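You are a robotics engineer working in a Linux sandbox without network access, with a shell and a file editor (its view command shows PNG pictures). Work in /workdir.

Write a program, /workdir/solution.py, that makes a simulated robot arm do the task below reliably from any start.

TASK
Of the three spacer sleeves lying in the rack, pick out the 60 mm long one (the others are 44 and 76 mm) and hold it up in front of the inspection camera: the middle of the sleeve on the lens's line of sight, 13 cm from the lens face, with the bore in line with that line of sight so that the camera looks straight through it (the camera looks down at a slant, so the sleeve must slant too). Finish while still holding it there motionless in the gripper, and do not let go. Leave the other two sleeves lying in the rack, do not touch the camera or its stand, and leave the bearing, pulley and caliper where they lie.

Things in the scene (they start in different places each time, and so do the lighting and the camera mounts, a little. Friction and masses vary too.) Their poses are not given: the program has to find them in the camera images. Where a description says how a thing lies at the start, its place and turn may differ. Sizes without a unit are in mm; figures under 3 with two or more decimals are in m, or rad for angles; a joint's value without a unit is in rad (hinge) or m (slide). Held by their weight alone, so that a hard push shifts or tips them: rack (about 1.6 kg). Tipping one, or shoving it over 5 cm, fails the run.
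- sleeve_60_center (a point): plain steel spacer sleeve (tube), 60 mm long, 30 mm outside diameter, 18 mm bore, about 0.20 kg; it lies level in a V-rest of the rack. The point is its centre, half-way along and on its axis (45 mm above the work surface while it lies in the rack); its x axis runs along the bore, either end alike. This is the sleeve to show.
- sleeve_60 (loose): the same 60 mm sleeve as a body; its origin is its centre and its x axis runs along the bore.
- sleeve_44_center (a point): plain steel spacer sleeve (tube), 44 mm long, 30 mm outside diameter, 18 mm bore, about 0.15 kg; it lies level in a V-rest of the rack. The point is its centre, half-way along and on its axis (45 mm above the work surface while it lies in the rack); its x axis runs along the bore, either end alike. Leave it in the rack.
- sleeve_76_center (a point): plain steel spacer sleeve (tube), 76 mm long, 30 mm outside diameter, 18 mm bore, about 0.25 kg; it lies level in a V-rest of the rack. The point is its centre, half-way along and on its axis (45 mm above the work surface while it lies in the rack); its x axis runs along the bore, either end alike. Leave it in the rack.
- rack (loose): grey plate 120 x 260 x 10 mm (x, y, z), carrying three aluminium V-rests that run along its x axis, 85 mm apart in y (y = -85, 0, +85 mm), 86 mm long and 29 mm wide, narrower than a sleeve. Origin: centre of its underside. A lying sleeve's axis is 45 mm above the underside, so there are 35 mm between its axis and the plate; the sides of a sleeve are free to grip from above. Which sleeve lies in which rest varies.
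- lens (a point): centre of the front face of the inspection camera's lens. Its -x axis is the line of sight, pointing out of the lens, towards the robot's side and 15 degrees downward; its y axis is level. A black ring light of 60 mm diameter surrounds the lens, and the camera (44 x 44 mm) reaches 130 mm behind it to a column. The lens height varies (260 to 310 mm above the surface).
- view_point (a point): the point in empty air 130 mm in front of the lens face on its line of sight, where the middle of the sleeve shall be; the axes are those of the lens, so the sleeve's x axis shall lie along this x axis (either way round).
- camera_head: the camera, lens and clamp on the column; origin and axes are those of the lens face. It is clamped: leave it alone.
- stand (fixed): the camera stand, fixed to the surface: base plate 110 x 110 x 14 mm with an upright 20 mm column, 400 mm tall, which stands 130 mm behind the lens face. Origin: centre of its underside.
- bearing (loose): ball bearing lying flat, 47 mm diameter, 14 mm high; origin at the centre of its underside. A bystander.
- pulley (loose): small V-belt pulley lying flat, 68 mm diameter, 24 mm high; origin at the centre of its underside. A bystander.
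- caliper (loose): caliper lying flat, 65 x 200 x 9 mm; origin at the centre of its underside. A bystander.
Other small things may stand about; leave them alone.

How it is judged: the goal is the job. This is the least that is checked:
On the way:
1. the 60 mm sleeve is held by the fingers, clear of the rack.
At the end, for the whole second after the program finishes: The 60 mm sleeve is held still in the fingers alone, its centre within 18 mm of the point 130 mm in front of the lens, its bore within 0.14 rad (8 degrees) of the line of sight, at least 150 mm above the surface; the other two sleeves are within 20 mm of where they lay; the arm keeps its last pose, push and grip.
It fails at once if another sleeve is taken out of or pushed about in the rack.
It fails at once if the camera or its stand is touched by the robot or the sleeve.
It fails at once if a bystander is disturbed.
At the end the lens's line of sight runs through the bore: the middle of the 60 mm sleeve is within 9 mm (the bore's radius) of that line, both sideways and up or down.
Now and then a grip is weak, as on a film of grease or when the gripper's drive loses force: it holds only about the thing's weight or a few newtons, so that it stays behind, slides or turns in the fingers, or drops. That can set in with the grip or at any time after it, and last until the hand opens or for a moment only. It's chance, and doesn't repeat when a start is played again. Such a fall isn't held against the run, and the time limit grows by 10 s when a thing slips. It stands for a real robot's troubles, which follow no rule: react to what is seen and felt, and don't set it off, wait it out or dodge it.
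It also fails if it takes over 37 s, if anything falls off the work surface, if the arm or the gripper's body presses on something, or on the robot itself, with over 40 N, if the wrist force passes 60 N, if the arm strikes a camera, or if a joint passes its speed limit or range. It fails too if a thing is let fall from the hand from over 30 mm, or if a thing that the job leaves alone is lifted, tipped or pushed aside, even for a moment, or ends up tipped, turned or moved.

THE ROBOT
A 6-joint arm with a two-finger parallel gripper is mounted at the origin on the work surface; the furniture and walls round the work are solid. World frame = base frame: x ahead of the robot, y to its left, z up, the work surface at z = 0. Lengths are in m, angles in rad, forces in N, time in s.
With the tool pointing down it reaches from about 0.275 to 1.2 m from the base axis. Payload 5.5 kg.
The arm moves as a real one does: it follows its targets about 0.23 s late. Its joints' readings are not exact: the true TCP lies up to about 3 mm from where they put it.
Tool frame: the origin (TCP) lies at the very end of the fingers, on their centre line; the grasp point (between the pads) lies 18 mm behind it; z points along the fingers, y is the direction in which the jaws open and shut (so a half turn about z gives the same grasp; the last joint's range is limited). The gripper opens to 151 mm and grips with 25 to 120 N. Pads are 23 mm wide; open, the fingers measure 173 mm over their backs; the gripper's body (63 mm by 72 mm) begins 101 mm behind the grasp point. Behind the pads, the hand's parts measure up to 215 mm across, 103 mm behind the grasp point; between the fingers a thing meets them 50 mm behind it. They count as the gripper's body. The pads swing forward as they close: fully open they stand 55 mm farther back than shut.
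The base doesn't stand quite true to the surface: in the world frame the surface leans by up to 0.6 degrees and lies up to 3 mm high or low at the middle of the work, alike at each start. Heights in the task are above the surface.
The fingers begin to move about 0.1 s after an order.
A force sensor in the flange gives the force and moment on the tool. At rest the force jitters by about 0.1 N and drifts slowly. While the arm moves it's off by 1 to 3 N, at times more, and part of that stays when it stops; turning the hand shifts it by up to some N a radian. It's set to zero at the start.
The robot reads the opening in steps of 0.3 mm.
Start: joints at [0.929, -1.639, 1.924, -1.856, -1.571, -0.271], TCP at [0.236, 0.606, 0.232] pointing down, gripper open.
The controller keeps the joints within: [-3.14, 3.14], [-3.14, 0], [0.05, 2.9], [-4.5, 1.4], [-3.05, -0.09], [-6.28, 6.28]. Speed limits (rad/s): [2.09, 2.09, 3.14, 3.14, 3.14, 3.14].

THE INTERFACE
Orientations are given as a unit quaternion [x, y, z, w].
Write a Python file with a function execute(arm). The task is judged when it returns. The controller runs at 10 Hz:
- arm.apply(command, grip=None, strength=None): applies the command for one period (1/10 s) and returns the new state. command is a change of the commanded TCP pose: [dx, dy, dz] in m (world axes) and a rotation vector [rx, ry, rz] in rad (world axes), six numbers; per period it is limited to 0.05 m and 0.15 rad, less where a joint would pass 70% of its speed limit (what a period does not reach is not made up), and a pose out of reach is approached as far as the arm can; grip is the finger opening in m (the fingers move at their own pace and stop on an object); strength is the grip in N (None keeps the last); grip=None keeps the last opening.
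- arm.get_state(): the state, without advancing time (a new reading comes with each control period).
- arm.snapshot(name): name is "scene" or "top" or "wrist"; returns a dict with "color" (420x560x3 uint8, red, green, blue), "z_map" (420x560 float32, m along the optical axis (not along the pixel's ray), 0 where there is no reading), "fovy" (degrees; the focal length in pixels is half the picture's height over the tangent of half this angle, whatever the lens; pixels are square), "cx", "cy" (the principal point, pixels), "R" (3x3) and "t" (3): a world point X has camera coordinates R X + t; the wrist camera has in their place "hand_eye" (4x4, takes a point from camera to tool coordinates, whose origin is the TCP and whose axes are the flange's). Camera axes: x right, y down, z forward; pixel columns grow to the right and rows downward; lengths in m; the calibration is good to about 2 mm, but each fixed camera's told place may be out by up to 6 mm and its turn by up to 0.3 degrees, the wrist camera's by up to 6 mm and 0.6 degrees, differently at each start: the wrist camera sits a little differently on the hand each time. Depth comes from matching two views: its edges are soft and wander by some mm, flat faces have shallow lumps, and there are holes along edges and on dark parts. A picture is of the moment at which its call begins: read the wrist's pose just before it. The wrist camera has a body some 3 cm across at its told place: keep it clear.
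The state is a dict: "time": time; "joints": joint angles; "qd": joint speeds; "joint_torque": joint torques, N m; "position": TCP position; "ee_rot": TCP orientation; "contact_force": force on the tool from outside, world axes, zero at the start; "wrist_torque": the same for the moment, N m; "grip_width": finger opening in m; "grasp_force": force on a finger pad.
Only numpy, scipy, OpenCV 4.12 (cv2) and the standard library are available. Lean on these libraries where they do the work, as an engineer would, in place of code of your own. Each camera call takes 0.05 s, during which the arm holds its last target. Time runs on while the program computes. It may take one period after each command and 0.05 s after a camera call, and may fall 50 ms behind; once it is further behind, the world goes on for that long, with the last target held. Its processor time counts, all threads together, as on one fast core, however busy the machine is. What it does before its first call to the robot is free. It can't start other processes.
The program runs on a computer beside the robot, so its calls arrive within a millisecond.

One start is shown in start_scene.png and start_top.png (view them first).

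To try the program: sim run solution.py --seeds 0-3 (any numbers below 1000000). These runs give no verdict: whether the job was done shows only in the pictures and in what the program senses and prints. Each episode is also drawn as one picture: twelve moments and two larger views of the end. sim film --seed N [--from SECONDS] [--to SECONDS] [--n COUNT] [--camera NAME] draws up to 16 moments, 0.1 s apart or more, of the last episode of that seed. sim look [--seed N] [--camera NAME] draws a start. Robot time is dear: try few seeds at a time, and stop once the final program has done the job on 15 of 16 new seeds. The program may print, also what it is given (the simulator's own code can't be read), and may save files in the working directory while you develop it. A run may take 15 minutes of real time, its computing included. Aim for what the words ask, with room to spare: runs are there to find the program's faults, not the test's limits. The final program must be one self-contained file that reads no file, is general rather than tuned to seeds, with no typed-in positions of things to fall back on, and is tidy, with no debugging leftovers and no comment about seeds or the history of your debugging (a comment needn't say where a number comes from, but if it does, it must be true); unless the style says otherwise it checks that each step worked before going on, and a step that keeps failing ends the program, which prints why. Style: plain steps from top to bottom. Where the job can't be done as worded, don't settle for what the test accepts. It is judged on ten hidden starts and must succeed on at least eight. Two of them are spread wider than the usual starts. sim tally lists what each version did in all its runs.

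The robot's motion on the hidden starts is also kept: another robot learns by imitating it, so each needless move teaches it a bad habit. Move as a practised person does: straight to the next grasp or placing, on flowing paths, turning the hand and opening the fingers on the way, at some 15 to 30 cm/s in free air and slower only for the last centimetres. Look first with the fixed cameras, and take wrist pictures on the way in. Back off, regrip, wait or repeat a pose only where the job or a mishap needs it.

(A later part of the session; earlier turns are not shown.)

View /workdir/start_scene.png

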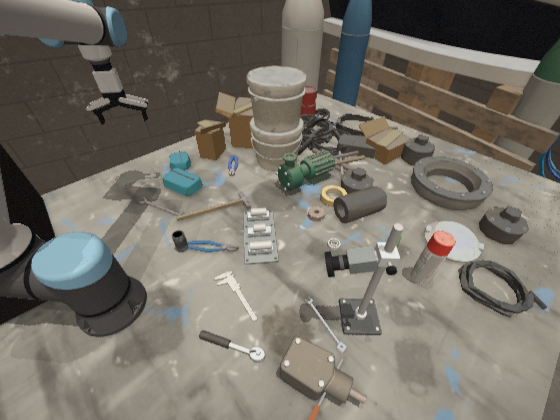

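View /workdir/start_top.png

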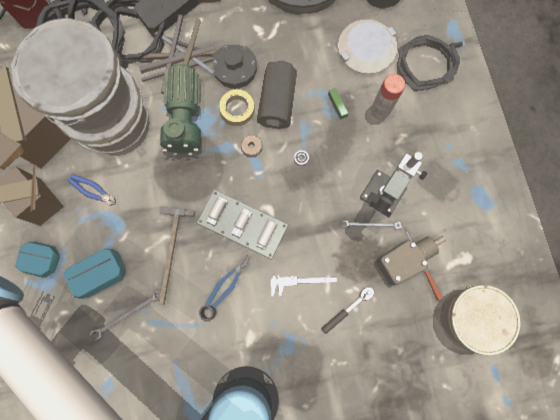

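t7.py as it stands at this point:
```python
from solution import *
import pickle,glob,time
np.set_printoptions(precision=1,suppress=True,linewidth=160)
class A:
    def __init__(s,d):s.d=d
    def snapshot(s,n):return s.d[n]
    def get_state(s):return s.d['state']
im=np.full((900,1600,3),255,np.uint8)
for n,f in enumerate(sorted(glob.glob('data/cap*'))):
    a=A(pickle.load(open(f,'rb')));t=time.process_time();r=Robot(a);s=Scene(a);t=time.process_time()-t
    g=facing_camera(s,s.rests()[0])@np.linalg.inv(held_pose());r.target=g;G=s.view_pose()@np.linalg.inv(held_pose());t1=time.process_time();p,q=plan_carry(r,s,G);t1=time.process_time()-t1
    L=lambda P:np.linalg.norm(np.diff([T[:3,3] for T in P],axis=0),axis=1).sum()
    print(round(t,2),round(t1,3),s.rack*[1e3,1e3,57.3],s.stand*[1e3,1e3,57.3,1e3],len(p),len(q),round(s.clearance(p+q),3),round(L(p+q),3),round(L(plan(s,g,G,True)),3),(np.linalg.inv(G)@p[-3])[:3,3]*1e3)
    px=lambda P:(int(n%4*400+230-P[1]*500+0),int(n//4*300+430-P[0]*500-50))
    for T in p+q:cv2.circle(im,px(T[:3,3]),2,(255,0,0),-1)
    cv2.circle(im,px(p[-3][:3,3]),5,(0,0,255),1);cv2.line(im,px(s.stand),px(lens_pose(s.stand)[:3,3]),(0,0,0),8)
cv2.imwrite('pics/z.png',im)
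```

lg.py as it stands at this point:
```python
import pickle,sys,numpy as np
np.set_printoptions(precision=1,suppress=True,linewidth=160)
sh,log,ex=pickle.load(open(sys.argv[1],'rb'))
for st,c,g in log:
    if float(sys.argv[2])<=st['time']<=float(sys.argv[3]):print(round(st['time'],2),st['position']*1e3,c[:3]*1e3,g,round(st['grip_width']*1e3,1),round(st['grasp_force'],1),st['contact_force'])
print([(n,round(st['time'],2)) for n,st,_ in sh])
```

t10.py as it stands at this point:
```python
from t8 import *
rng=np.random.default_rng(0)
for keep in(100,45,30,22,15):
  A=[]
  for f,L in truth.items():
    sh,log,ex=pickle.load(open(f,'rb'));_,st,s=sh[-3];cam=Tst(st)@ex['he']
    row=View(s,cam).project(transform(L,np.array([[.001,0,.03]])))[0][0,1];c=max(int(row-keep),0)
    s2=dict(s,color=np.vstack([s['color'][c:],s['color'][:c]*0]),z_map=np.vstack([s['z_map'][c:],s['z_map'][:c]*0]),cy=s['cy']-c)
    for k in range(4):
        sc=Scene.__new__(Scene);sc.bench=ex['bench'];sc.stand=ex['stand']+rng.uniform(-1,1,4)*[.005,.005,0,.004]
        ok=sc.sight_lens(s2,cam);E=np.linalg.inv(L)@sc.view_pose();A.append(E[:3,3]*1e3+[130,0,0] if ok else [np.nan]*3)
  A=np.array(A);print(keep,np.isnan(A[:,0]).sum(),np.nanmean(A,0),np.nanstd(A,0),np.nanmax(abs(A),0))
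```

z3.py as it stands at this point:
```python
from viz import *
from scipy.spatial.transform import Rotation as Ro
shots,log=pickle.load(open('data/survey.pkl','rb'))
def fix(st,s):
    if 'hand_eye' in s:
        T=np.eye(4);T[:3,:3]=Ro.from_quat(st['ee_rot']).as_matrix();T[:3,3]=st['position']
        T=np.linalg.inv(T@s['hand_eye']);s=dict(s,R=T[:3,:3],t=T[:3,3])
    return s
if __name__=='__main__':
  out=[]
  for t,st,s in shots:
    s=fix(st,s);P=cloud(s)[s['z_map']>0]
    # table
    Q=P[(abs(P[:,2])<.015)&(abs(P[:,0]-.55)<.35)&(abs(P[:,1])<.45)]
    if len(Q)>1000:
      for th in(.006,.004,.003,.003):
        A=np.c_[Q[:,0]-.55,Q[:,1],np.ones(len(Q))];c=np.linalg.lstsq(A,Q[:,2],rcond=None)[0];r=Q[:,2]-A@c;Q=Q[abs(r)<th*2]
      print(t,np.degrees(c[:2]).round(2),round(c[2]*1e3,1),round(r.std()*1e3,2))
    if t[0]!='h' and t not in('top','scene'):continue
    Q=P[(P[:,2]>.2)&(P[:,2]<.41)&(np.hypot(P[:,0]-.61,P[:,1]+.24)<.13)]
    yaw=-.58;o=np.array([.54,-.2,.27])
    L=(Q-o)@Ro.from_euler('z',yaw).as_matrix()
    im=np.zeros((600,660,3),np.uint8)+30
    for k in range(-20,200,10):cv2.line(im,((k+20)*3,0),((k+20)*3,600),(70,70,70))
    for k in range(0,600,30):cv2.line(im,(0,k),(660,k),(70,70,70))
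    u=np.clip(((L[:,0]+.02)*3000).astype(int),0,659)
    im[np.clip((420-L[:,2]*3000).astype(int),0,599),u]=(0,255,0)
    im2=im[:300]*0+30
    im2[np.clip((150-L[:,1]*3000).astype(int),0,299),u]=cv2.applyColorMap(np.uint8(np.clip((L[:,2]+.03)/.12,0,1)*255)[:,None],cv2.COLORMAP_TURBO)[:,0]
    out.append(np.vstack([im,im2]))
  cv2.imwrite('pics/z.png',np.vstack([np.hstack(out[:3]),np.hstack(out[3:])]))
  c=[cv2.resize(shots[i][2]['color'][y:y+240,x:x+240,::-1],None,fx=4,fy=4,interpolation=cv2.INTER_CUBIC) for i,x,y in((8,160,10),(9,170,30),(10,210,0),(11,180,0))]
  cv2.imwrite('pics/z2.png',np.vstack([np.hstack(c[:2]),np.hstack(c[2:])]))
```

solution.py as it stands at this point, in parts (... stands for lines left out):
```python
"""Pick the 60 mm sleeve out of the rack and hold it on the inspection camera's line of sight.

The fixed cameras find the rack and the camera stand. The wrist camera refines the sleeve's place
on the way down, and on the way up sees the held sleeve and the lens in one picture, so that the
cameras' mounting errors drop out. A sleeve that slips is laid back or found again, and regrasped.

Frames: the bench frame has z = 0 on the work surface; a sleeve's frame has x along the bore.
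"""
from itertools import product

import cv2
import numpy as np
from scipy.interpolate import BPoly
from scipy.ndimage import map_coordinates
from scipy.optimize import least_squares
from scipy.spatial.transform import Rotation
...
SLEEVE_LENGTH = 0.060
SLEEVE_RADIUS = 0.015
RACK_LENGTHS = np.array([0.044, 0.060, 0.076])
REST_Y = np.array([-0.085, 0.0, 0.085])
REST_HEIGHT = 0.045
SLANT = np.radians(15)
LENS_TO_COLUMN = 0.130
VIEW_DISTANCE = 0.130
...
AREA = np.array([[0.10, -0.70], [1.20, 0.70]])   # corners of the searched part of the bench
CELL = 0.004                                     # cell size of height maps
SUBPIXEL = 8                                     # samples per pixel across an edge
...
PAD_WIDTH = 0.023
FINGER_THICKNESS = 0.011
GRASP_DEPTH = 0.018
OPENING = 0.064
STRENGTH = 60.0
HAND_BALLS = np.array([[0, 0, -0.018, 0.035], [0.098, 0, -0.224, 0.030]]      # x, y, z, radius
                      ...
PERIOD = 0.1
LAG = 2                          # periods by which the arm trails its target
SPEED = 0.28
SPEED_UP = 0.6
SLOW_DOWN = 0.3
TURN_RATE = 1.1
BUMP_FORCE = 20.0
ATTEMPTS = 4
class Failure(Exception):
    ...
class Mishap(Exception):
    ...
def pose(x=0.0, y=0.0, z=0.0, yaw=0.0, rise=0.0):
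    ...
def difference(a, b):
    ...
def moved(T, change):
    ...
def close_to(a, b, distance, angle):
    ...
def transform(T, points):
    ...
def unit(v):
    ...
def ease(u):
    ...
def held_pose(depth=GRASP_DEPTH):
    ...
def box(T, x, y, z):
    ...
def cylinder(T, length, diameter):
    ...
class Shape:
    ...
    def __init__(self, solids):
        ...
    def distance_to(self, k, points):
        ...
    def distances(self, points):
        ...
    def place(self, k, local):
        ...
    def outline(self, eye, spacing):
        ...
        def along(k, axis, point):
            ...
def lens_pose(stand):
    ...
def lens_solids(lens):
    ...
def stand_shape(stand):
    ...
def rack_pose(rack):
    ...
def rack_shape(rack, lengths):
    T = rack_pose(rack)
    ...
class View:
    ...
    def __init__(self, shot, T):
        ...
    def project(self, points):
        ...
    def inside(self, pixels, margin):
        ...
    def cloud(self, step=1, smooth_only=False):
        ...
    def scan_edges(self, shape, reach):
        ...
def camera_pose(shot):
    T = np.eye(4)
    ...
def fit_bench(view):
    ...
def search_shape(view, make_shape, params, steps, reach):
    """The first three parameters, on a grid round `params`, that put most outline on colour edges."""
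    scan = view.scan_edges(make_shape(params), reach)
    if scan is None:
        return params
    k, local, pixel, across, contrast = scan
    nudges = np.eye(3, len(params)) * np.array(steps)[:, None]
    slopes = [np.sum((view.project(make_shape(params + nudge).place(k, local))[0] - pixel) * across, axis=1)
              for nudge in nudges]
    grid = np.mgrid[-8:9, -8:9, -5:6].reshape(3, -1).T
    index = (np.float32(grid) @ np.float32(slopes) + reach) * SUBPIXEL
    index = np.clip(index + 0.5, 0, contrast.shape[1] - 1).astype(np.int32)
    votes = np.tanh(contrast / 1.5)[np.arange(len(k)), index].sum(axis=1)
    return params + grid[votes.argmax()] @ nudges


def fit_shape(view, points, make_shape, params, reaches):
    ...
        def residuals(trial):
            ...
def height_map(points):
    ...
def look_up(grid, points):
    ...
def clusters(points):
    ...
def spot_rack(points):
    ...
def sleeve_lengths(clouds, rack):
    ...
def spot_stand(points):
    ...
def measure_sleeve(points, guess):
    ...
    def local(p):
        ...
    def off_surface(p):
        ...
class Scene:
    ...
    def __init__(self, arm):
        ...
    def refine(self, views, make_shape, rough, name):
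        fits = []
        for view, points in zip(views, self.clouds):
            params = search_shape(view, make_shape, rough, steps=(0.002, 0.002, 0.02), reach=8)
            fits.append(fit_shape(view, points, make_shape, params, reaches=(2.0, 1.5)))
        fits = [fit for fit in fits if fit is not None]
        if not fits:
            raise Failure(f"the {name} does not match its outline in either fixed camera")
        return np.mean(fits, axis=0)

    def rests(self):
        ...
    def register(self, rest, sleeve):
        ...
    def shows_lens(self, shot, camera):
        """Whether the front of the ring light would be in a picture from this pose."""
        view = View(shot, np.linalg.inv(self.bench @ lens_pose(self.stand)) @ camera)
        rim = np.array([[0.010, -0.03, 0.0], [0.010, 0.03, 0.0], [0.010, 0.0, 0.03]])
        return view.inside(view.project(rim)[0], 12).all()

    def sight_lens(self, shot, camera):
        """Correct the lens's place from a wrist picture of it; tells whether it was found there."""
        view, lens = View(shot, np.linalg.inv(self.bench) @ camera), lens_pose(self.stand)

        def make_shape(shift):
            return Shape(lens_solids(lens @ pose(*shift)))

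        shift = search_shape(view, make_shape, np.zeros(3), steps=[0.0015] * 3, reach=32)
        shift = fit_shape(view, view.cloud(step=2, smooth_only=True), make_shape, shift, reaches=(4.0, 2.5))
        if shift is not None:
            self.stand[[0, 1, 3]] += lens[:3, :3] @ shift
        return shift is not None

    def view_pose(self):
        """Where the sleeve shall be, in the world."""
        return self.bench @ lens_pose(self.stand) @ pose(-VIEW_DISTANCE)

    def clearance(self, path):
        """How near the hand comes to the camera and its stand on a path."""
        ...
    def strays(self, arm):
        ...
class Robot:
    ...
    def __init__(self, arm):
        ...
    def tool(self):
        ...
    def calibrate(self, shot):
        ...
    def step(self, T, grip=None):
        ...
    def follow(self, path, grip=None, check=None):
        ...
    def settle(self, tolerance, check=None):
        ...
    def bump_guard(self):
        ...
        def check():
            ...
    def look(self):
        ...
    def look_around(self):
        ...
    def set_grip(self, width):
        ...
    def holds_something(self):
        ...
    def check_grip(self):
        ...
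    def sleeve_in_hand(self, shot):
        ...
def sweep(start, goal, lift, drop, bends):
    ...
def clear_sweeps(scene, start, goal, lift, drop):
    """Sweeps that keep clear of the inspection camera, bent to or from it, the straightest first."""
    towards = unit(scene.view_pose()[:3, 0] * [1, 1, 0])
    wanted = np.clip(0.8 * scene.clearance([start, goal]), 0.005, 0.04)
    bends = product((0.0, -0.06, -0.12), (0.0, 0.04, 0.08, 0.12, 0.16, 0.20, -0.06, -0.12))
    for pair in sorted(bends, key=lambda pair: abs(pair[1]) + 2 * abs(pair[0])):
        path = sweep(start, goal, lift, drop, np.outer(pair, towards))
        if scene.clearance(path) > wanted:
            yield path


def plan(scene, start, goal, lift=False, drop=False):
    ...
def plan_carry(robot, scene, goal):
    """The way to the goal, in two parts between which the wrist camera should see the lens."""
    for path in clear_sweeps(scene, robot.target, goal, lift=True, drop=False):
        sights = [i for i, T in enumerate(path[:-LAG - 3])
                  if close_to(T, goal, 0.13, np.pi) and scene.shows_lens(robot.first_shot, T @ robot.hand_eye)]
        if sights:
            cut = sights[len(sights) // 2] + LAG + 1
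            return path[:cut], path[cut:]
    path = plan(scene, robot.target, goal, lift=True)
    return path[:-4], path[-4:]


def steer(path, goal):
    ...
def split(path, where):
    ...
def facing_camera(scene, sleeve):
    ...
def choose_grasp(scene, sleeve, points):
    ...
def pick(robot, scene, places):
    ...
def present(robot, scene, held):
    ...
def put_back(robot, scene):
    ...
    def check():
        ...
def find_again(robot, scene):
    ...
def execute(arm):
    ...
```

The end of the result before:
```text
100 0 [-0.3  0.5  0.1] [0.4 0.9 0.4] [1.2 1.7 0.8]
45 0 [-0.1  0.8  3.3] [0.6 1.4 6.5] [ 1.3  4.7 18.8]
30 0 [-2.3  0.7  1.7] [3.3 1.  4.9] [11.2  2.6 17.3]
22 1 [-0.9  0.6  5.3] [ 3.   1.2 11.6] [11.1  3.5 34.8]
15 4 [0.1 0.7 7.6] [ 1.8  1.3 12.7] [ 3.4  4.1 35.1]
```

```bash
cd /workdir; python3 - <<'E'
s=open('solution.py').read()
def R(a,b):
    global s
    assert s.count(a)==1,a
    s=s.replace(a,b)
R('''        """Correct the lens's place from a wrist picture of it; tells whether it was found there."""
        view, lens = View(shot, np.linalg.inv(self.bench) @ camera), lens_pose(self.stand)

        def make_shape(shift):
            return Shape(lens_solids(lens @ pose(*shift)))

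        shift = search_shape(view, make_shape, np.zeros(3), steps=[0.0015] * 3, reach=32)
        shift = fit_shape(view, view.cloud(step=2, smooth_only=True), make_shape, shift, reaches=(4.0, 2.5))
        if shift is not None:
            self.stand[[0, 1, 3]] += lens[:3, :3] @ shift
        return shift is not None
''','''        """Correct the stand's x and y from a wrist picture of the lens; tells whether that worked.

        The lens's height is left as the fixed cameras measured it: a view from above shows it badly."""
        view = View(shot, np.linalg.inv(self.bench) @ camera)

        def make_shape(xy):
            return Shape(lens_solids(lens_pose([*xy, *self.stand[2:]])))

        xy = search_shape(view, make_shape, self.stand[:2], steps=(0.0014, 0.0014), reach=32)
        xy = fit_shape(view, view.cloud(step=2, smooth_only=True), make_shape, xy, reaches=(5.0, 4.0))
        if xy is None or np.linalg.norm(xy - self.stand[:2]) > 0.013:
            return False
        self.stand[:2] = xy
        return True
''')
R('''"""The first three parameters, on a grid round `params`, that put most outline on colour edges."""''','''"""The parameters, on a grid of `steps` round `params`, that put most outline on colour edges."""''')
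R("np.eye(3, len(params))","np.eye(len(steps), len(params))")
R("grid = np.mgrid[-8:9, -8:9, -5:6].reshape(3, -1).T","grid = np.indices([17] * len(steps)).reshape(len(steps), -1).T - 8")
R("steps=(0.002, 0.002, 0.02)","steps=(0.002, 0.002, 0.015)")
R("rim = np.array([[0.010, -0.03, 0.0], [0.010, 0.03, 0.0], [0.010, 0.0, 0.03]])","rim = np.array([[0.0, -0.03, 0.0], [0.0, 0.03, 0.0], [0.0, 0.0, 0.03]])")
R("view.project(rim)[0], 12)","view.project(rim)[0], 24)")
R("path[:-LAG - 3]","path[:-LAG - 2]")
R("(0.0, 0.04, 0.08, 0.12, 0.16, 0.20, -0.06, -0.12))","(*np.arange(0.0, 0.25, 0.02), -0.06, -0.12))")
open('solution.py','w').write(s)
E
sed -i 's/\[.005,.005,0,.004\]/[.005,.005,0,.002]/;s/in(100,45,30,22,15)/in(100,45,30,22,15,10)/' t10.py; OMP_NUM_THREADS=1 python3 t10.py; OMP_NUM_THREADS=1 python3 t7.py
```

View /workdir/pics/z.png

```text
100 0 [-0.7  0.5 -1.6] [2.2 0.8 1.3] [13.   1.6  4.7]
45 0 [-0.8  0.5 -1.4] [2.3 0.7 1.6] [13.1  1.4  5.5]
30 0 [-3.1  0.7 -1. ] [4.2 1.  2. ] [13.1  3.7  3.8]
22 0 [-2.   0.5 -1.2] [2.8 0.9 1.7] [12.7  1.8  3.6]
15 4 [-1.3  0.4 -1.6] [0.4 1.  1.5] [1.8 1.8 5.2]
10 10 [-1.3  0.6 -2. ] [0.5 1.1 1.9] [2.1 2.4 5.2]
0.68 0.055 [468.2  59.7  19.8] [ 627.3 -290.4  -34.8  306.6] 17 4 0.068 0.381 0.356 [ 27.1 -52.2  12.6]
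0.59 0.014 [527.6 -38.9  13.7] [ 638.6 -288.3  -28.2  299. ] 15 4 0.062 0.322 0.317 [ 23.7 -52.1  13.7]
0.44 0.037 [524.7  98.9   0.1] [ 607.6 -455.1  -29.7  287.8] 21 4 0.076 0.496 0.481 [ 20.4 -56.9   6.9]
0.42 0.009 [542.3   3.2 -26.1] [ 644.7 -264.7  -34.   264.6] 11 4 0.034 0.226 0.223 [ 17.5 -45.4  26.2]
0.45 0.026 [637.2 -20.2   0.6] [ 743.5 -267.6  -27.1  285.7] 17 3 0.068 0.381 0.37 [ 20.1 -40.3   7.2]
0.43 0.057 [485.1 -21.4  14.8] [ 708.3 -240.5  -28.6  283.7] 16 3 0.069 0.346 0.314 [ 25.8 -33.1  10.3]
0.44 0.028 [502.6  68.4  -5.4] [ 637.5 -301.7  -21.8  272.6] 15 4 0.063 0.343 0.331 [ 28.6 -52.6  11.4]
0.49 0.035 [535.7 -54.8   8.2] [ 608.  -387.4  -19.9  264.9] 20 4 0.063 0.474 0.461 [ 27.6 -54.8   8.7]
0.44 0.056 [523.2  47.3   0.5] [ 646.  -370.1  -18.5  306.9] 23 4 0.068 0.574 0.555 [ 26.5 -59.3   8.3]
0.41 0.031 [492.1 -29.3   0.4] [ 714.4 -235.2  -31.2  290.6] 14 3 0.065 0.272 0.241 [ 29.9 -19.5  15.4]
0.37 0.012 [514.6 -23.6 -18.4] [ 594.5 -385.8  -15.1  275. ] 22 4 0.068 0.526 0.521 [ 23.8 -56.7   7.7]
0.34 0.088 [447.8 138.3  36.5] [ 712.7 -281.2  -13.7  267.1] 23 4 0.07 0.568 0.528 [ 26.1 -58.1   8.3]
```

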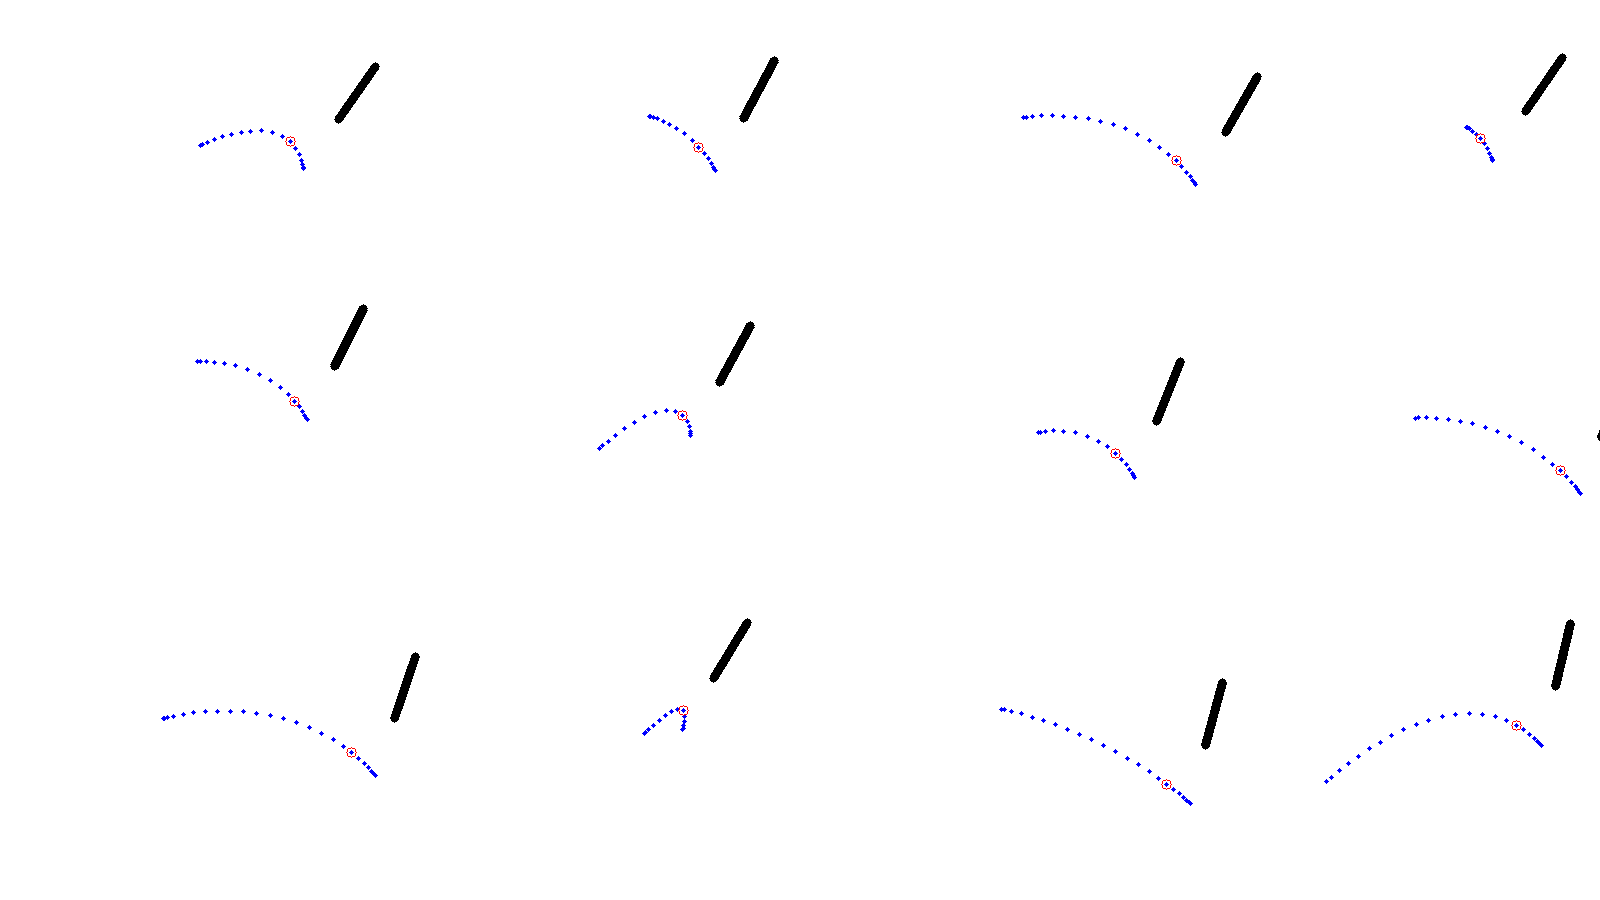

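```bash
cd /workdir; python3 - <<'E'
s=open('solution.py').read()
i=s.index('        """Correct the stand\'s x and y');j=s.index("    def view_pose")
s=s[:i]+'''        """Correct the stand's place sideways from a wrist picture of the lens; tells if that worked.

        Height and distance stay as the fixed cameras measured them: this picture confuses the two."""
        view, lens = View(shot, np.linalg.inv(self.bench) @ camera), lens_pose(self.stand)

        def make_shape(shift):
            return Shape(lens_solids(lens @ pose(*shift)))

        shift = search_shape(view, make_shape, np.zeros(2), steps=(0.001, 0.0014), reach=32)
        shift = fit_shape(view, view.cloud(step=2, smooth_only=True), make_shape, shift, reaches=(5.0, 4.0))
        if shift is None or abs(shift[1]) > 0.013:
            return False
        self.stand[:2] += shift[1] * lens[:2, 1]
        return True

'''+s[j:]
s=s.replace("and on the way up sees the held sleeve and the lens in one picture, so that the\ncameras' mounting errors drop out.","and on the way up sees both the held sleeve and the lens, so that most of the\ncameras' mounting errors drop out.")
open('solution.py','w').write(s)
E
mkdir -p old; mv data/run_* old/; python3 mkdev.py truth; sim run dev.py --seeds 10-17 | grep -v drawn; python3 truth.py
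cat > ls.py <<'E'
import pickle,glob,cv2,numpy as np
ims=[]
for f in sorted(glob.glob('data/run_*'))[:9]:
    sh,log,ex=pickle.load(open(f,'rb'));ims.append(sh[ex['n']-2][2]['color'][...,::-1])
ims+=[ims[0]*0]*9
cv2.imwrite('pics/z2.png',np.vstack([np.hstack(ims[i:i+3]) for i in(0,3,6)]))
E
python3 ls.py
```

View /workdir/pics/z2.png

```text
seed 10: ran (13.75 s, 0.25 s of it while the program computed)
  peaks (forces smoothed over 0.04 s; joint_speed as a share of its limit): {'wrist_N': 4.9, 'joint_speed': 0.39}
  printed:
    t 0.4 rack [514.7 -23.4 -18.4] [76. 44. 60.] view [ 348.6 -320.5  240.4  -15.2   14.7]
    shift [-3.2 -2.6 -4.3]
    t 4.95 in hand [  0.9  -0.5 -18.5  -0.2  -0.1] 61.5 27.1
    lens True [-0.   2.8  0. ] 0.025
    t 7.55 in hand [  1.1  -0.4 -18.5  -0.8  -0. ] 61.5 27.1
    The 60 mm sleeve is held on the line of sight.
    end t 7.6
    file 514_23
seed 11: ran (14.27 s, 0.22 s of it while the program computed)
  peaks (forces smoothed over 0.04 s; joint_speed as a share of its limit): {'wrist_N': 6.82, 'joint_speed': 0.29}
  printed:
    t 0.37 rack [524.6  98.7   0. ] [60. 76. 44.] view [ 387.5 -328.7  250.6  -29.7   14.6]
    shift [ 2.4 -2.5  1. ]
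    t 5.02 in hand [  1.7   0.6 -18.7   0.2   0.1] 62.4 27.1
    lens True [ 0.   4.5 -0. ] 0.038
    t 7.52 in hand [  0.4   0.6 -15.3   0.3   0.8] 66.5 26.5
    t 8.07 in hand [  0.6   0.7 -15.3   0.1   0.8] 66.5 26.5
    The 60 mm sleeve is held on the line of sight.
    end t 8.12
    file 524_98
seed 12: ran (13.32 s, 0.32 s of it while the program computed)
  peaks (forces smoothed over 0.04 s; joint_speed as a share of its limit): {'wrist_N': 14.86, 'joint_speed': 0.36}
  printed:
    t 0.47 rack [461.7  52.5 -13.3] [44. 76. 60.] view [ 385.6 -177.3  268.3  -19.3   14.9]
    shift [-7.8  0.5  5.3]
    t 4.72 in hand [  2.   -0.1 -18.3  -0.8   0.6] 60.7 26.5
    lens True [0.  1.9 0. ] 0.034
    t 7.12 in hand [  2.1  -0.3 -18.3  -0.2   0.5] 60.7 26.5
    The 60 mm sleeve is held on the line of sight.
    end t 7.17
    file 461_52
seed 13: ran (14.61 s, 0.26 s of it while the program computed)
  peaks (forces smoothed over 0.04 s; joint_speed as a share of its limit): {'wrist_N': 7.47, 'joint_speed': 0.29}
  printed:
    t 0.41 rack [629.9  11.3  -0.7] [44. 60. 76.] view [ 445.4 -325.9  277.3  -16.9   14.9]
    shift [ 1.7 -0.9 -1.1]
    t 5.26 in hand [  0.2   0.3 -17.6  -0.3  -0.2] 60.8 26.5
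    lens True [ 0.  -0.7  0. ] 0.05
    t 7.86 in hand [ -0.7   0.3 -14.9   0.2  -0.9] 66.7 25.9
    t 8.41 in hand [ -0.5   0.4 -14.9  -0.3  -1. ] 66.7 25.9
    The 60 mm sleeve is held on the line of sight.
    end t 8.46
    file 629_11
seed 14: ran (13.27 s, 0.17 s of it while the program computed)
  peaks (forces smoothed over 0.04 s; joint_speed as a share of its limit): {'wrist_N': 17.96, 'joint_speed': 0.33}
  printed:
    t 0.33 rack [479.2 -60.6  23.5] [76. 44. 60.] view [ 379.1 -225.   250.   -14.3   14.8]
    shift [ 0.7 -5.3  4.1]
    t 4.88 in hand [  1.1  -0.1 -18.    0.3  -0. ] 60.7 26.8
    lens True [ 0.  -0.1  0. ] 0.041
    t 7.08 in hand [  1.1  -0.  -18.    0.2  -0.1] 60.7 26.8
    The 60 mm sleeve is held on the line of sight.
    end t 7.12
    file 479_60
seed 15: ran (14.17 s, 0.23 s of it while the program computed)
  peaks (forces smoothed over 0.04 s; joint_speed as a share of its limit): {'wrist_N': 9.53, 'joint_speed': 0.38}
  printed:
    t 0.38 rack [570.9   2.1  -1.8] [60. 44. 76.] view [ 359.8 -232.3  249.2  -13.8   14.7]
    shift [-4.1 -1.  -0.1]
    t 5.42 in hand [  3.2  -0.5 -19.1   0.2   0.3] 60.7 26.8
    lens True [0.  0.6 0. ] 0.044
    t 7.42 in hand [  2.4  -0.6 -16.1   0.5   3.1] 66.7 25.9
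    t 7.97 in hand [  2.3  -0.6 -16.2   0.2   2.9] 66.8 25.9
    The 60 mm sleeve is held on the line of sight.
    end t 8.03
    file 570_2
seed 16: ran (13.6 s, 0.2 s of it while the program computed)
  peaks (forces smoothed over 0.04 s; joint_speed as a share of its limit): {'wrist_N': 6.58, 'joint_speed': 0.35}
  printed:
    t 0.35 rack [483.7 -28.5 -26.7] [44. 76. 60.] view [ 395.8 -295.6  237.   -12.7   14.8]
    shift [-5.4  2.3  4.1]
    t 4.9 in hand [  1.5   0.3 -19.2   0.5   0.5] 61.5 26.8
    lens True [-0.   0.6  0. ] 0.036
    t 7.4 in hand [  1.6   0.1 -19.2   0.2   0.5] 61.5 26.8
    The 60 mm sleeve is held on the line of sight.
    end t 7.45
    file 483_28
seed 17: ran (16.72 s, 0.27 s of it while the program computed)
  peaks (forces smoothed over 0.04 s; joint_speed as a share of its limit): {'wrist_N': 10.53, 'joint_speed': 0.29}
  printed:
    t 0.42 rack [617.4 -22.2   1.3] [60. 76. 44.] view [ 450.9 -207.8  250.1  -30.7   14.7]
    shift [-1.7 -3.5  2. ]
    Mishap: the grip has lost its force.
    t 5.47 in hand [ 1.9  0.5 -1.1  0.7  0.6] 5.8 27.4
    While putting it back: the sleeve has dropped.
    t 8.32 in hand [  0.8   0.5 -17.5   0.6   0. ] 60.8 26.5
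    lens True [ 0.   1.8 -0. ] 0.026
    t 10.22 in hand [  0.8   0.5 -17.5   0.4  -0.1] 60.9 26.5
    The 60 mm sleeve is held on the line of sight.
    end t 10.27
    file 617_22
8 run
data/run_truth_461_52.pkl along,side,up mm; angle; dyaw [-5.9  0.1  0.   1.   0.5] rot [-0.2  0.6 -0.7  0.1  0.2]
data/run_truth_479_60.pkl along,side,up mm; angle; dyaw [ 3.  -0.2 -0.9  0.2  0.1] rot [-0.3 -0.1 -0.5  0.1 -0. ]
data/run_truth_483_28.pkl along,side,up mm; angle; dyaw [-4.7 -0.   0.   0.3  0.4] rot [ 0.2  0.6 -0.5 -0.   0.3]
data/run_truth_514_23.pkl along,side,up mm; angle; dyaw [-2.6  0.3 -1.5  0.5  0.2] rot [-0.3  0.2 -0.3  0.3  0.3]
data/run_truth_524_98.pkl along,side,up mm; angle; dyaw [-0.4  0.1 -0.   0.9  0.4] rot [ 0.4  0.5 -0.6  0.2  0.2]
data/run_truth_570_2.pkl along,side,up mm; angle; dyaw [-4.1 -2.6 -1.2  0.9  0.2] rot [-0.2  1.  -0.4  0.3  0.4]
data/run_truth_617_22.pkl along,side,up mm; angle; dyaw [-1.2  0.1 -0.   0.5  0.3] rot [ 0.3  0.5 -0.9  0.1  0.4]
data/run_truth_629_11.pkl along,side,up mm; angle; dyaw [ 1.5 -0.2 -0.8  0.8  0.6] rot [ 0.4  0.3 -0.5  0.   0.5]
[-1.8 -0.3 -0.6  0.6  0.3] [2.9 0.9 0.6 0.3 0.1] [5.9 2.6 1.5 1.  0.6]
```

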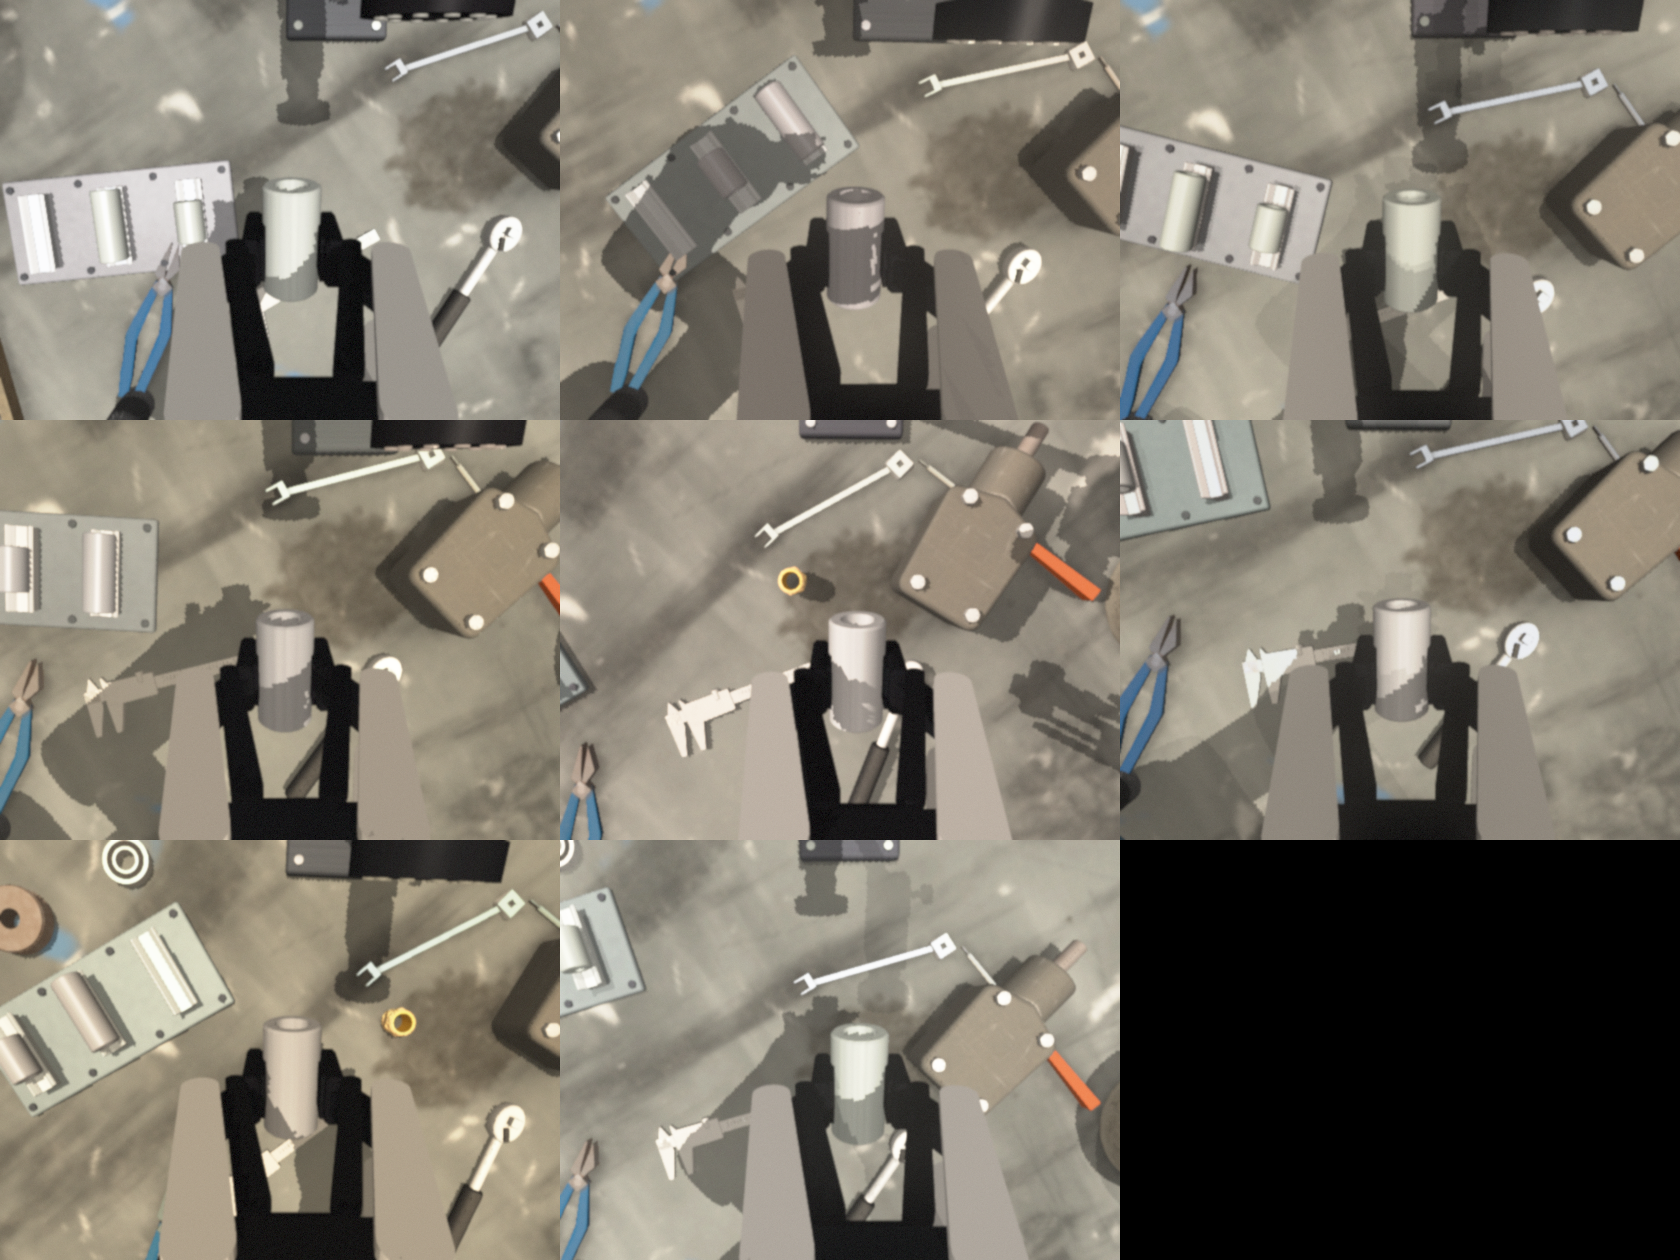

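```bash
cd /workdir; python3 lg.py data/run_truth_524_98.pkl 4.3 8.2; python3 lg.py data/run_truth_570_2.pkl 5.2 7.5;python3 lg.py data/run_truth_629_11.pkl 5.2 7.9; python3 lg.py data/run_truth_617_22.pkl 4.6 7.9
```

```text
4.32 [527.3  11.2  24.1] [0. 0. 0.] 0.0 33.8 2.0 [-2.8  1.6  1.8]
4.42 [527.3  11.4  24. ] [0. 0. 0.] 0.0 27.1 62.8 [-2.7  4.7  2.1]
4.52 [527.3  11.4  23.9] [0. 0. 0.] 0.0 27.1 62.9 [-2.8  4.7  2.5]
4.62 [527.2  11.4  24.1] [0.  0.  4.5] None 27.1 62.4 [-2.2  3.  -1.9]
4.72 [526.9  11.4  25.8] [0.  0.  9.8] None 27.1 62.3 [-2.5  2.9 -2.7]
4.82 [526.9  11.3  31.1] [ 0.   0.  15.4] None 27.1 62.4 [-2.7  2.2 -2.9]
4.92 [527.   11.2  40.8] [ 0.  -0.2 20.9] None 27.1 62.4 [-2.7  2.3 -3.5]
5.02 [527.3  10.8  55.4] [ 0.8 -5.7 25.2] None 27.1 62.4 [-2.4  0.9 -3. ]
5.17 [528.4   7.1  82.2] [  1.3 -13.2  23.3] None 27.1 62.4 [-1.7  3.4 -1.6]
5.27 [529.1   0.6 100.2] [  1.1 -18.2  19.7] None 27.1 62.4 [-1.6  2.8 -1.3]
5.37 [530.2 -11.1 119.3] [  0.3 -21.2  16.5] None 27.1 62.4 [-2.5  4.1 -1.3]
5.47 [531.1 -27.1 137.6] [ -0.7 -23.   13.9] None 27.1 62.4 [-2.7  4.1 -2.4]
5.57 [531.3 -46.5 154.1] [ -2.  -24.1  11.8] None 27.1 62.4 [-2.   3.9 -1.6]
5.67 [530.5 -68.1 168.4] [ -3.4 -24.7  10. ] None 27.1 62.4 [-3.4  3.4 -3.2]
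5.77 [528.5 -91.3 180.8] [ -5.  -25.    8.6] None 27.1 62.4 [-3.7  1.6 -2.4]
5.87 [ 525.2 -115.3  191.4] [ -6.7 -25.    7.3] None 27.1 62.4 [-2.6  3.  -0.9]
5.97 [ 520.3 -139.9  200.4] [ -8.5 -24.8   6.1] None 27.1 62.4 [-3.5  3.7 -2.9]
6.07 [ 513.8 -164.7  208.1] [-10.5 -24.2   5.1] None 27.1 62.4 [-3.3  4.  -0.9]
6.17 [ 505.4 -189.3  214.6] [-12.6 -23.4   4.1] None 27.1 62.4 [-3.1  4.1 -2.1]
6.27 [ 495.2 -213.3  220. ] [-13.7 -21.    3. ] None 27.1 62.4 [-3.1  4.2 -2.8]
6.37 [ 483.2 -236.1  224.2] [-13.8 -17.7   2. ] None 27.1 62.4 [-3.6  3.5 -2.2]
6.47 [ 470.3 -256.7  227.5] [-13.2 -14.6   1.3] None 27.1 62.4 [-4.6  4.6 -3.7]
6.57 [ 457.  -274.7  229.9] [-12.2 -11.8   0.8] None 27.1 62.4 [-4.   4.  -2.3]
6.67 [ 444.1 -289.8  231.5] [-10.8  -9.3   0.5] None 27.1 62.4 [-4.1  4.6 -2.8]
6.82 [ 427.7 -306.4  232.9] [-9.  -7.1  0.2] None 27.1 62.4 [-3.7  6.2 -3.1]
6.92 [ 419.  -314.   233.4] [-6.1 -2.  -0.6] None 27.4 43.8 [-3.7  4.2 -2.2]
7.02 [ 411.4 -319.4  233.4] [-4.1 -1.1 -0.4] None 26.5 66.5 [-4.4  4.  -2.3]
7.12 [ 405.2 -322.8  233.2] [-3.4 -2.3  0. ] None 26.5 66.5 [-3.5  4.6 -2.8]
7.22 [ 400.5 -325.3  233.1] [0. 0. 0.] None 26.5 66.5 [-4.   4.4 -2.8]
7.32 [ 397.7 -326.8  233. ] [0. 0. 0.] None 26.5 66.5 [-4.2  4.3 -2.4]
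7.42 [ 396.3 -327.6  232.9] [0. 0. 0.] None 26.5 66.5 [-3.7  4.3 -2.6]
7.52 [ 395.6 -327.9  232.9] [0. 0. 0.] None 26.5 66.5 [-3.6  4.4 -2.1]
7.67 [ 395.2 -328.2  233. ] [ 0.2 -0.2  2.3] None 26.5 66.5 [-3.6  4.8 -2.6]
7.77 [ 395.2 -328.2  233.8] [ 0.2 -0.1  1.4] None 26.5 66.5 [-3.4  4.2 -2.4]
7.87 [ 395.3 -328.4  234.9] [0. 0. 0.] None 26.5 66.5 [-3.6  4.3 -3. ]
7.97 [ 395.3 -328.5  235.8] [0. 0. 0.] None 26.5 66.5 [-3.9  4.9 -2.6]
8.07 [ 395.4 -328.5  236.2] [0. 0. 0.] None 26.5 66.5 [-3.9  4.4 -2.6]
[('wrist', 0.0), ('top', 0.05), ('scene', 0.1), ('wrist', 2.87), ('wrist', 5.02), ('wrist', 6.67), ('wrist', 7.52), ('wrist', 8.07), ('wrist', 9.42), ('wrist', 11.17), ('wrist', 12.92)]
5.22 [563.7 -83.9  44.9] [-5.6  1.3 19.4] None 26.8 60.6 [ 2.5 -3.7 -2.7]
5.33 [561.2 -83.5  59.2] [-18.8   3.   18.9] None 26.8 60.7 [ 3.3 -4.  -1.7]
5.42 [552.8 -82.4  76.3] [-18.7   0.3  20.2] None 26.8 60.7 [ 3.3 -3.7 -1.1]
5.58 [534.1 -81.1 102. ] [-17.9  -3.4  20.6] None 26.8 60.7 [ 2.7 -1.9 -3.8]
5.67 [520.4 -82.3 118.5] [-16.7  -7.8  20.4] None 26.8 60.7 [ 2.8 -3.4 -3.4]
5.78 [505.3 -86.5 136.9] [-15.3 -12.5  19.1] None 26.8 60.7 [ 2.4 -3.  -1.5]
5.88 [490.  -94.6 155.8] [-14.2 -16.7  16.6] None 26.8 60.7 [ 2.7 -2.6 -2.5]
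5.97 [ 475.  -106.5  173.8] [-13.7 -19.6  13.5] None 26.8 60.7 [ 2.1 -2.7 -1.7]
6.08 [ 460.6 -121.9  189.7] [-13.5 -20.    9.8] None 26.8 60.7 [ 1.7 -2.  -0.8]
6.17 [ 446.5 -139.3  202.7] [-13.  -18.    6.4] None 26.8 60.7 [ 1.3 -3.7  0.8]
6.28 [ 433.  -157.1  212.7] [-12.4 -15.5   4. ] None 26.8 60.7 [ 2.5 -4.4  1.3]
6.38 [ 419.9 -174.   219.7] [-11.6 -12.7   2.3] None 26.8 60.7 [ 0.4 -4.3  0.6]
6.47 [ 407.5 -189.   224.5] [-10.3 -10.1   1.3] None 26.8 60.7 [ 2.4 -4.9 -1.5]
6.62 [ 392.  -206.1  228.5] [-8.6 -7.6  0.6] None 26.8 60.7 [ 1.5 -4.2 -0.6]
6.72 [ 383.6 -214.2  229.8] [-8.2 -5.  -0.9] None 26.8 60.7 [ 1.6 -4.4  0. ]
6.83 [ 375.4 -220.9  230.3] [-5.6 -3.2 -0.7] None 26.8 60.7 [ 1.6 -3.4 -0.5]
6.92 [ 368.3 -226.   230.1] [-2.7 -2.   0. ] None 26.8 60.7 [ 1.5 -3.9 -1.1]
7.03 [ 363.1 -229.6  229.9] [0. 0. 0.] None 26.8 60.7 [ 0.6 -3.9 -0.1]
7.12 [ 360.1 -231.7  229.7] [0. 0. 0.] None 26.8 60.7 [ 2.  -3.9 -0.7]
7.22 [ 358.6 -232.7  229.7] [0. 0. 0.] None 26.8 60.7 [ 1.9 -4.3 -0.5]
7.33 [ 357.9 -233.2  229.7] [0. 0. 0.] None 27.4 50.4 [ 2.  -4.2 -0.9]
7.42 [ 357.6 -233.3  229.7] [0. 0. 0.] None 25.9 66.7 [ 1.7 -3.8 -1.3]
[('wrist', 0.0), ('top', 0.05), ('scene', 0.1), ('wrist', 3.17), ('wrist', 5.42), ('wrist', 6.47), ('wrist', 7.42), ('wrist', 7.97), ('wrist', 9.32), ('wrist', 11.07), ('wrist', 12.82)]
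5.26 [631.6  10.   61.8] [-0.9 -4.4 26.4] None 26.5 60.8 [ 3.7  4.7 -2.9]
5.41 [631.7   7.1  89.9] [ -2.3 -10.3  25.3] None 26.5 60.8 [ 3.4  4.1 -3. ]
5.51 [630.5   1.9 109.1] [ -3.9 -15.3  22.5] None 26.5 60.8 [ 4.1  5.  -1.8]
5.61 [628.4  -7.8 130.2] [ -5.4 -18.8  19.3] None 26.5 60.8 [ 3.5  5.8 -1.2]
5.71 [625.  -21.6 150.8] [ -6.7 -21.1  16.3] None 26.5 60.8 [ 4.1  4.3 -2.4]
5.81 [620.  -38.9 169.8] [ -8.  -22.5  13.6] None 26.5 60.8 [ 3.4  5.7 -1.1]
5.91 [613.6 -58.8 186.3] [ -9.1 -23.3  11.4] None 26.5 60.8 [2.4 4.8 0.3]
6.01 [606.  -80.3 200.6] [-10.2 -23.7   9.6] None 26.5 60.8 [ 3.8  5.4 -0.7]
6.11 [ 597.  -102.9  212.6] [-11.2 -23.8   8. ] None 26.5 60.8 [ 4.8  5.2 -1.9]
6.21 [ 587.  -126.1  222.7] [-12.2 -23.7   6.6] None 26.5 60.8 [4.5 4.9 0. ]
6.31 [ 576.  -149.6  231.2] [-13.2 -23.5   5.4] None 26.5 60.8 [ 3.7  5.  -1.6]
6.41 [ 563.9 -173.1  238.1] [-14.2 -23.1   4.3] None 26.5 60.8 [ 4.7  5.  -0.7]
6.51 [ 550.9 -196.5  243.8] [-14.5 -21.8   3.2] None 26.5 60.8 [ 3.7  4.  -2.6]
6.61 [ 537.1 -219.1  248.3] [-13.7 -19.    2.2] None 26.5 60.8 [ 3.4  4.1 -2.5]
6.71 [ 523.3 -240.1  251.7] [-12.6 -16.3   1.4] None 26.5 60.8 [ 2.   3.4 -2.2]
6.81 [ 509.9 -259.   254.2] [-11.2 -13.7   0.9] None 26.5 60.8 [ 4.1  3.7 -1.1]
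6.91 [ 497.4 -275.5  255.9] [ -9.7 -11.3   0.5] None 26.5 60.8 [ 2.4  4.2 -2.1]
7.06 [ 482.  -294.4  257.4] [-8.  -8.9  0.3] None 26.5 60.8 [ 4.   2.9 -1.8]
7.16 [ 474.  -303.7  257.9] [-6.3 -6.7  0.3] None 26.5 60.8 [ 3.1  5.  -2.1]
7.26 [ 466.8 -311.7  258.3] [-4.3 -4.4  0.1] None 26.5 60.7 [ 3.   4.5 -1.4]
7.36 [ 460.9 -318.1  258.6] [-3.  -3.1  0. ] None 28.8 19.2 [ 3.   3.4 -1.3]
7.46 [ 456.3 -322.9  258.7] [0. 0. 0.] None 25.9 66.7 [ 2.7  4.3 -1.1]
7.56 [ 453.6 -325.7  258.8] [0. 0. 0.] None 25.9 66.7 [ 2.8  3.7 -1.8]
7.66 [ 452.2 -327.1  258.9] [0. 0. 0.] None 25.9 66.7 [ 3.7  4.  -1.6]
7.76 [ 451.6 -327.8  258.9] [0. 0. 0.] None 25.9 66.7 [ 3.7  4.5 -1.3]
7.86 [ 451.3 -328.1  258.9] [0. 0. 0.] None 25.9 66.7 [ 3.3  4.9 -2.1]
[('wrist', 0.0), ('top', 0.05), ('scene', 0.1), ('wrist', 3.01), ('wrist', 5.26), ('wrist', 6.91), ('wrist', 7.86), ('wrist', 8.41), ('wrist', 9.76), ('wrist', 11.51), ('wrist', 13.26)]
4.67 [ 617.7 -110.7   31.9] [0. 0. 0.] 0.0 64.0 0.0 [ 3.1 -1.5  0.2]
4.77 [ 617.7 -110.7   31.1] [0. 0. 0.] 0.0 49.8 0.0 [ 3.4 -1.6  0.3]
4.87 [ 617.8 -110.7   30.8] [0. 0. 0.] 0.0 33.8 0.0 [ 3.4 -1.4  0.3]
4.97 [ 617.9 -110.4   30.7] [0. 0. 0.] 0.0 26.2 62.6 [2.7 2.8 4.4]
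5.07 [ 617.9 -110.4   30.7] [0. 0. 0.] 0.0 26.2 62.8 [2.1 3.6 5.5]
5.17 [ 617.8 -110.5   30.8] [0.  0.  4.5] None 28.5 23.8 [ 3.2 -1.5 -2.1]
5.27 [ 617.5 -110.5   32.5] [0.  0.  9.6] None 28.8 18.4 [ 3.  -1.  -2.3]
5.37 [ 617.4 -110.5   37.6] [ 0.   0.  15.1] None 28.8 16.3 [ 3.5 -1.  -2.5]
5.47 [ 617.6 -110.4   47.1] [-0.  -0.  20.5] None 27.4 5.8 [3.3 2.5 2.6]
5.62 [ 618.3 -110.9   66.2] [-0.9  0.2 -2.3] None 0.3 0.0 [ 4.1 -1.6  1.1]
5.72 [ 617.9 -110.9   72.7] [0. 0. 0.] 0.064 0.0 0.0 [ 2.9 -0.4  0.4]
5.82 [ 617.3 -110.7   75.6] [0. 0. 0.] 0.064 14.3 0.0 [ 3.  -0.7 -0. ]
5.92 [ 617.1 -110.6   76.9] [0. 0. 0.] 0.064 30.3 0.0 [ 3.6 -1.4  0.3]
6.02 [ 616.9 -110.6   77.5] [0. 0. 0.] 0.064 46.3 0.0 [ 3.7 -0.9  0.4]
6.12 [ 616.8 -110.5   77.7] [0. 0. 0.] 0.064 62.3 0.0 [ 3.5 -1.   0.1]
6.22 [ 616.8 -110.5   77.8] [0. 0. 0.] 0.064 64.0 0.0 [ 3.6 -1.1  0. ]
6.32 [ 616.8 -110.5   77.9] [0. 0. 0.] 0.064 64.0 0.0 [ 3.1 -1.   0.1]
6.52 [ 616.9 -110.5   77.8] [ 1.1 -0.2 -2.7] 0.064 64.0 0.0 [ 3.1 -1.4  0.1]
6.62 [ 617.3 -110.6   76.5] [ 0.7 -0.1 -8.7] 0.064 64.0 0.0 [ 3.5 -0.7  1. ]
6.72 [ 618.1 -110.8   72.4] [  0.4  -0.1 -12.6] 0.064 64.0 0.0 [ 3.  -1.2  0.9]
6.82 [ 618.6 -110.9   64.7] [  0.1  -0.  -10.2] 0.064 64.0 0.0 [ 2.9 -1.5  0.6]
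6.92 [ 618.9 -110.9   55.4] [ 0.  -0.  -7.4] 0.064 64.0 0.0 [ 4.1 -1.5 -0.4]
7.02 [ 619.  -110.9   46.7] [ 0.  -0.  -4.6] 0.064 64.0 0.0 [ 3.2 -0.8 -0.8]
7.12 [ 619.  -110.9   39.7] [ 0.   0.  -1.7] 0.064 64.0 0.0 [ 3.  -1.5 -0.2]
7.22 [ 619.  -110.8   35. ] [0. 0. 0.] None 64.0 0.0 [ 3.1 -1.2  0.5]
7.32 [ 619.  -110.8   32.4] [0. 0. 0.] None 64.0 0.0 [ 3.8 -0.9 -0.3]
7.42 [ 619.  -110.8   31.1] [0. 0. 0.] 0.0 64.0 0.0 [ 3.5 -1.1  0.4]
7.52 [ 619.1 -110.9   30.6] [0. 0. 0.] 0.0 49.8 0.0 [ 3.6 -1.5  0.2]
7.62 [ 619.1 -110.9   30.3] [0. 0. 0.] 0.0 33.8 0.0 [ 3.3 -1.4  0.2]
7.72 [ 619.4 -110.7   30.5] [0. 0. 0.] 0.0 26.5 60.2 [1.2 3.  8.3]
7.82 [ 619.4 -110.7   30.5] [0. 0. 0.] 0.0 26.5 60.3 [1.  3.3 9.5]
[('wrist', 0.0), ('top', 0.05), ('scene', 0.1), ('wrist', 3.42), ('wrist', 5.47), ('wrist', 6.32), ('wrist', 6.37), ('wrist', 8.32), ('wrist', 9.37), ('wrist', 10.22), ('wrist', 11.67), ('wrist', 13.52), ('wrist', 15.37)]
```

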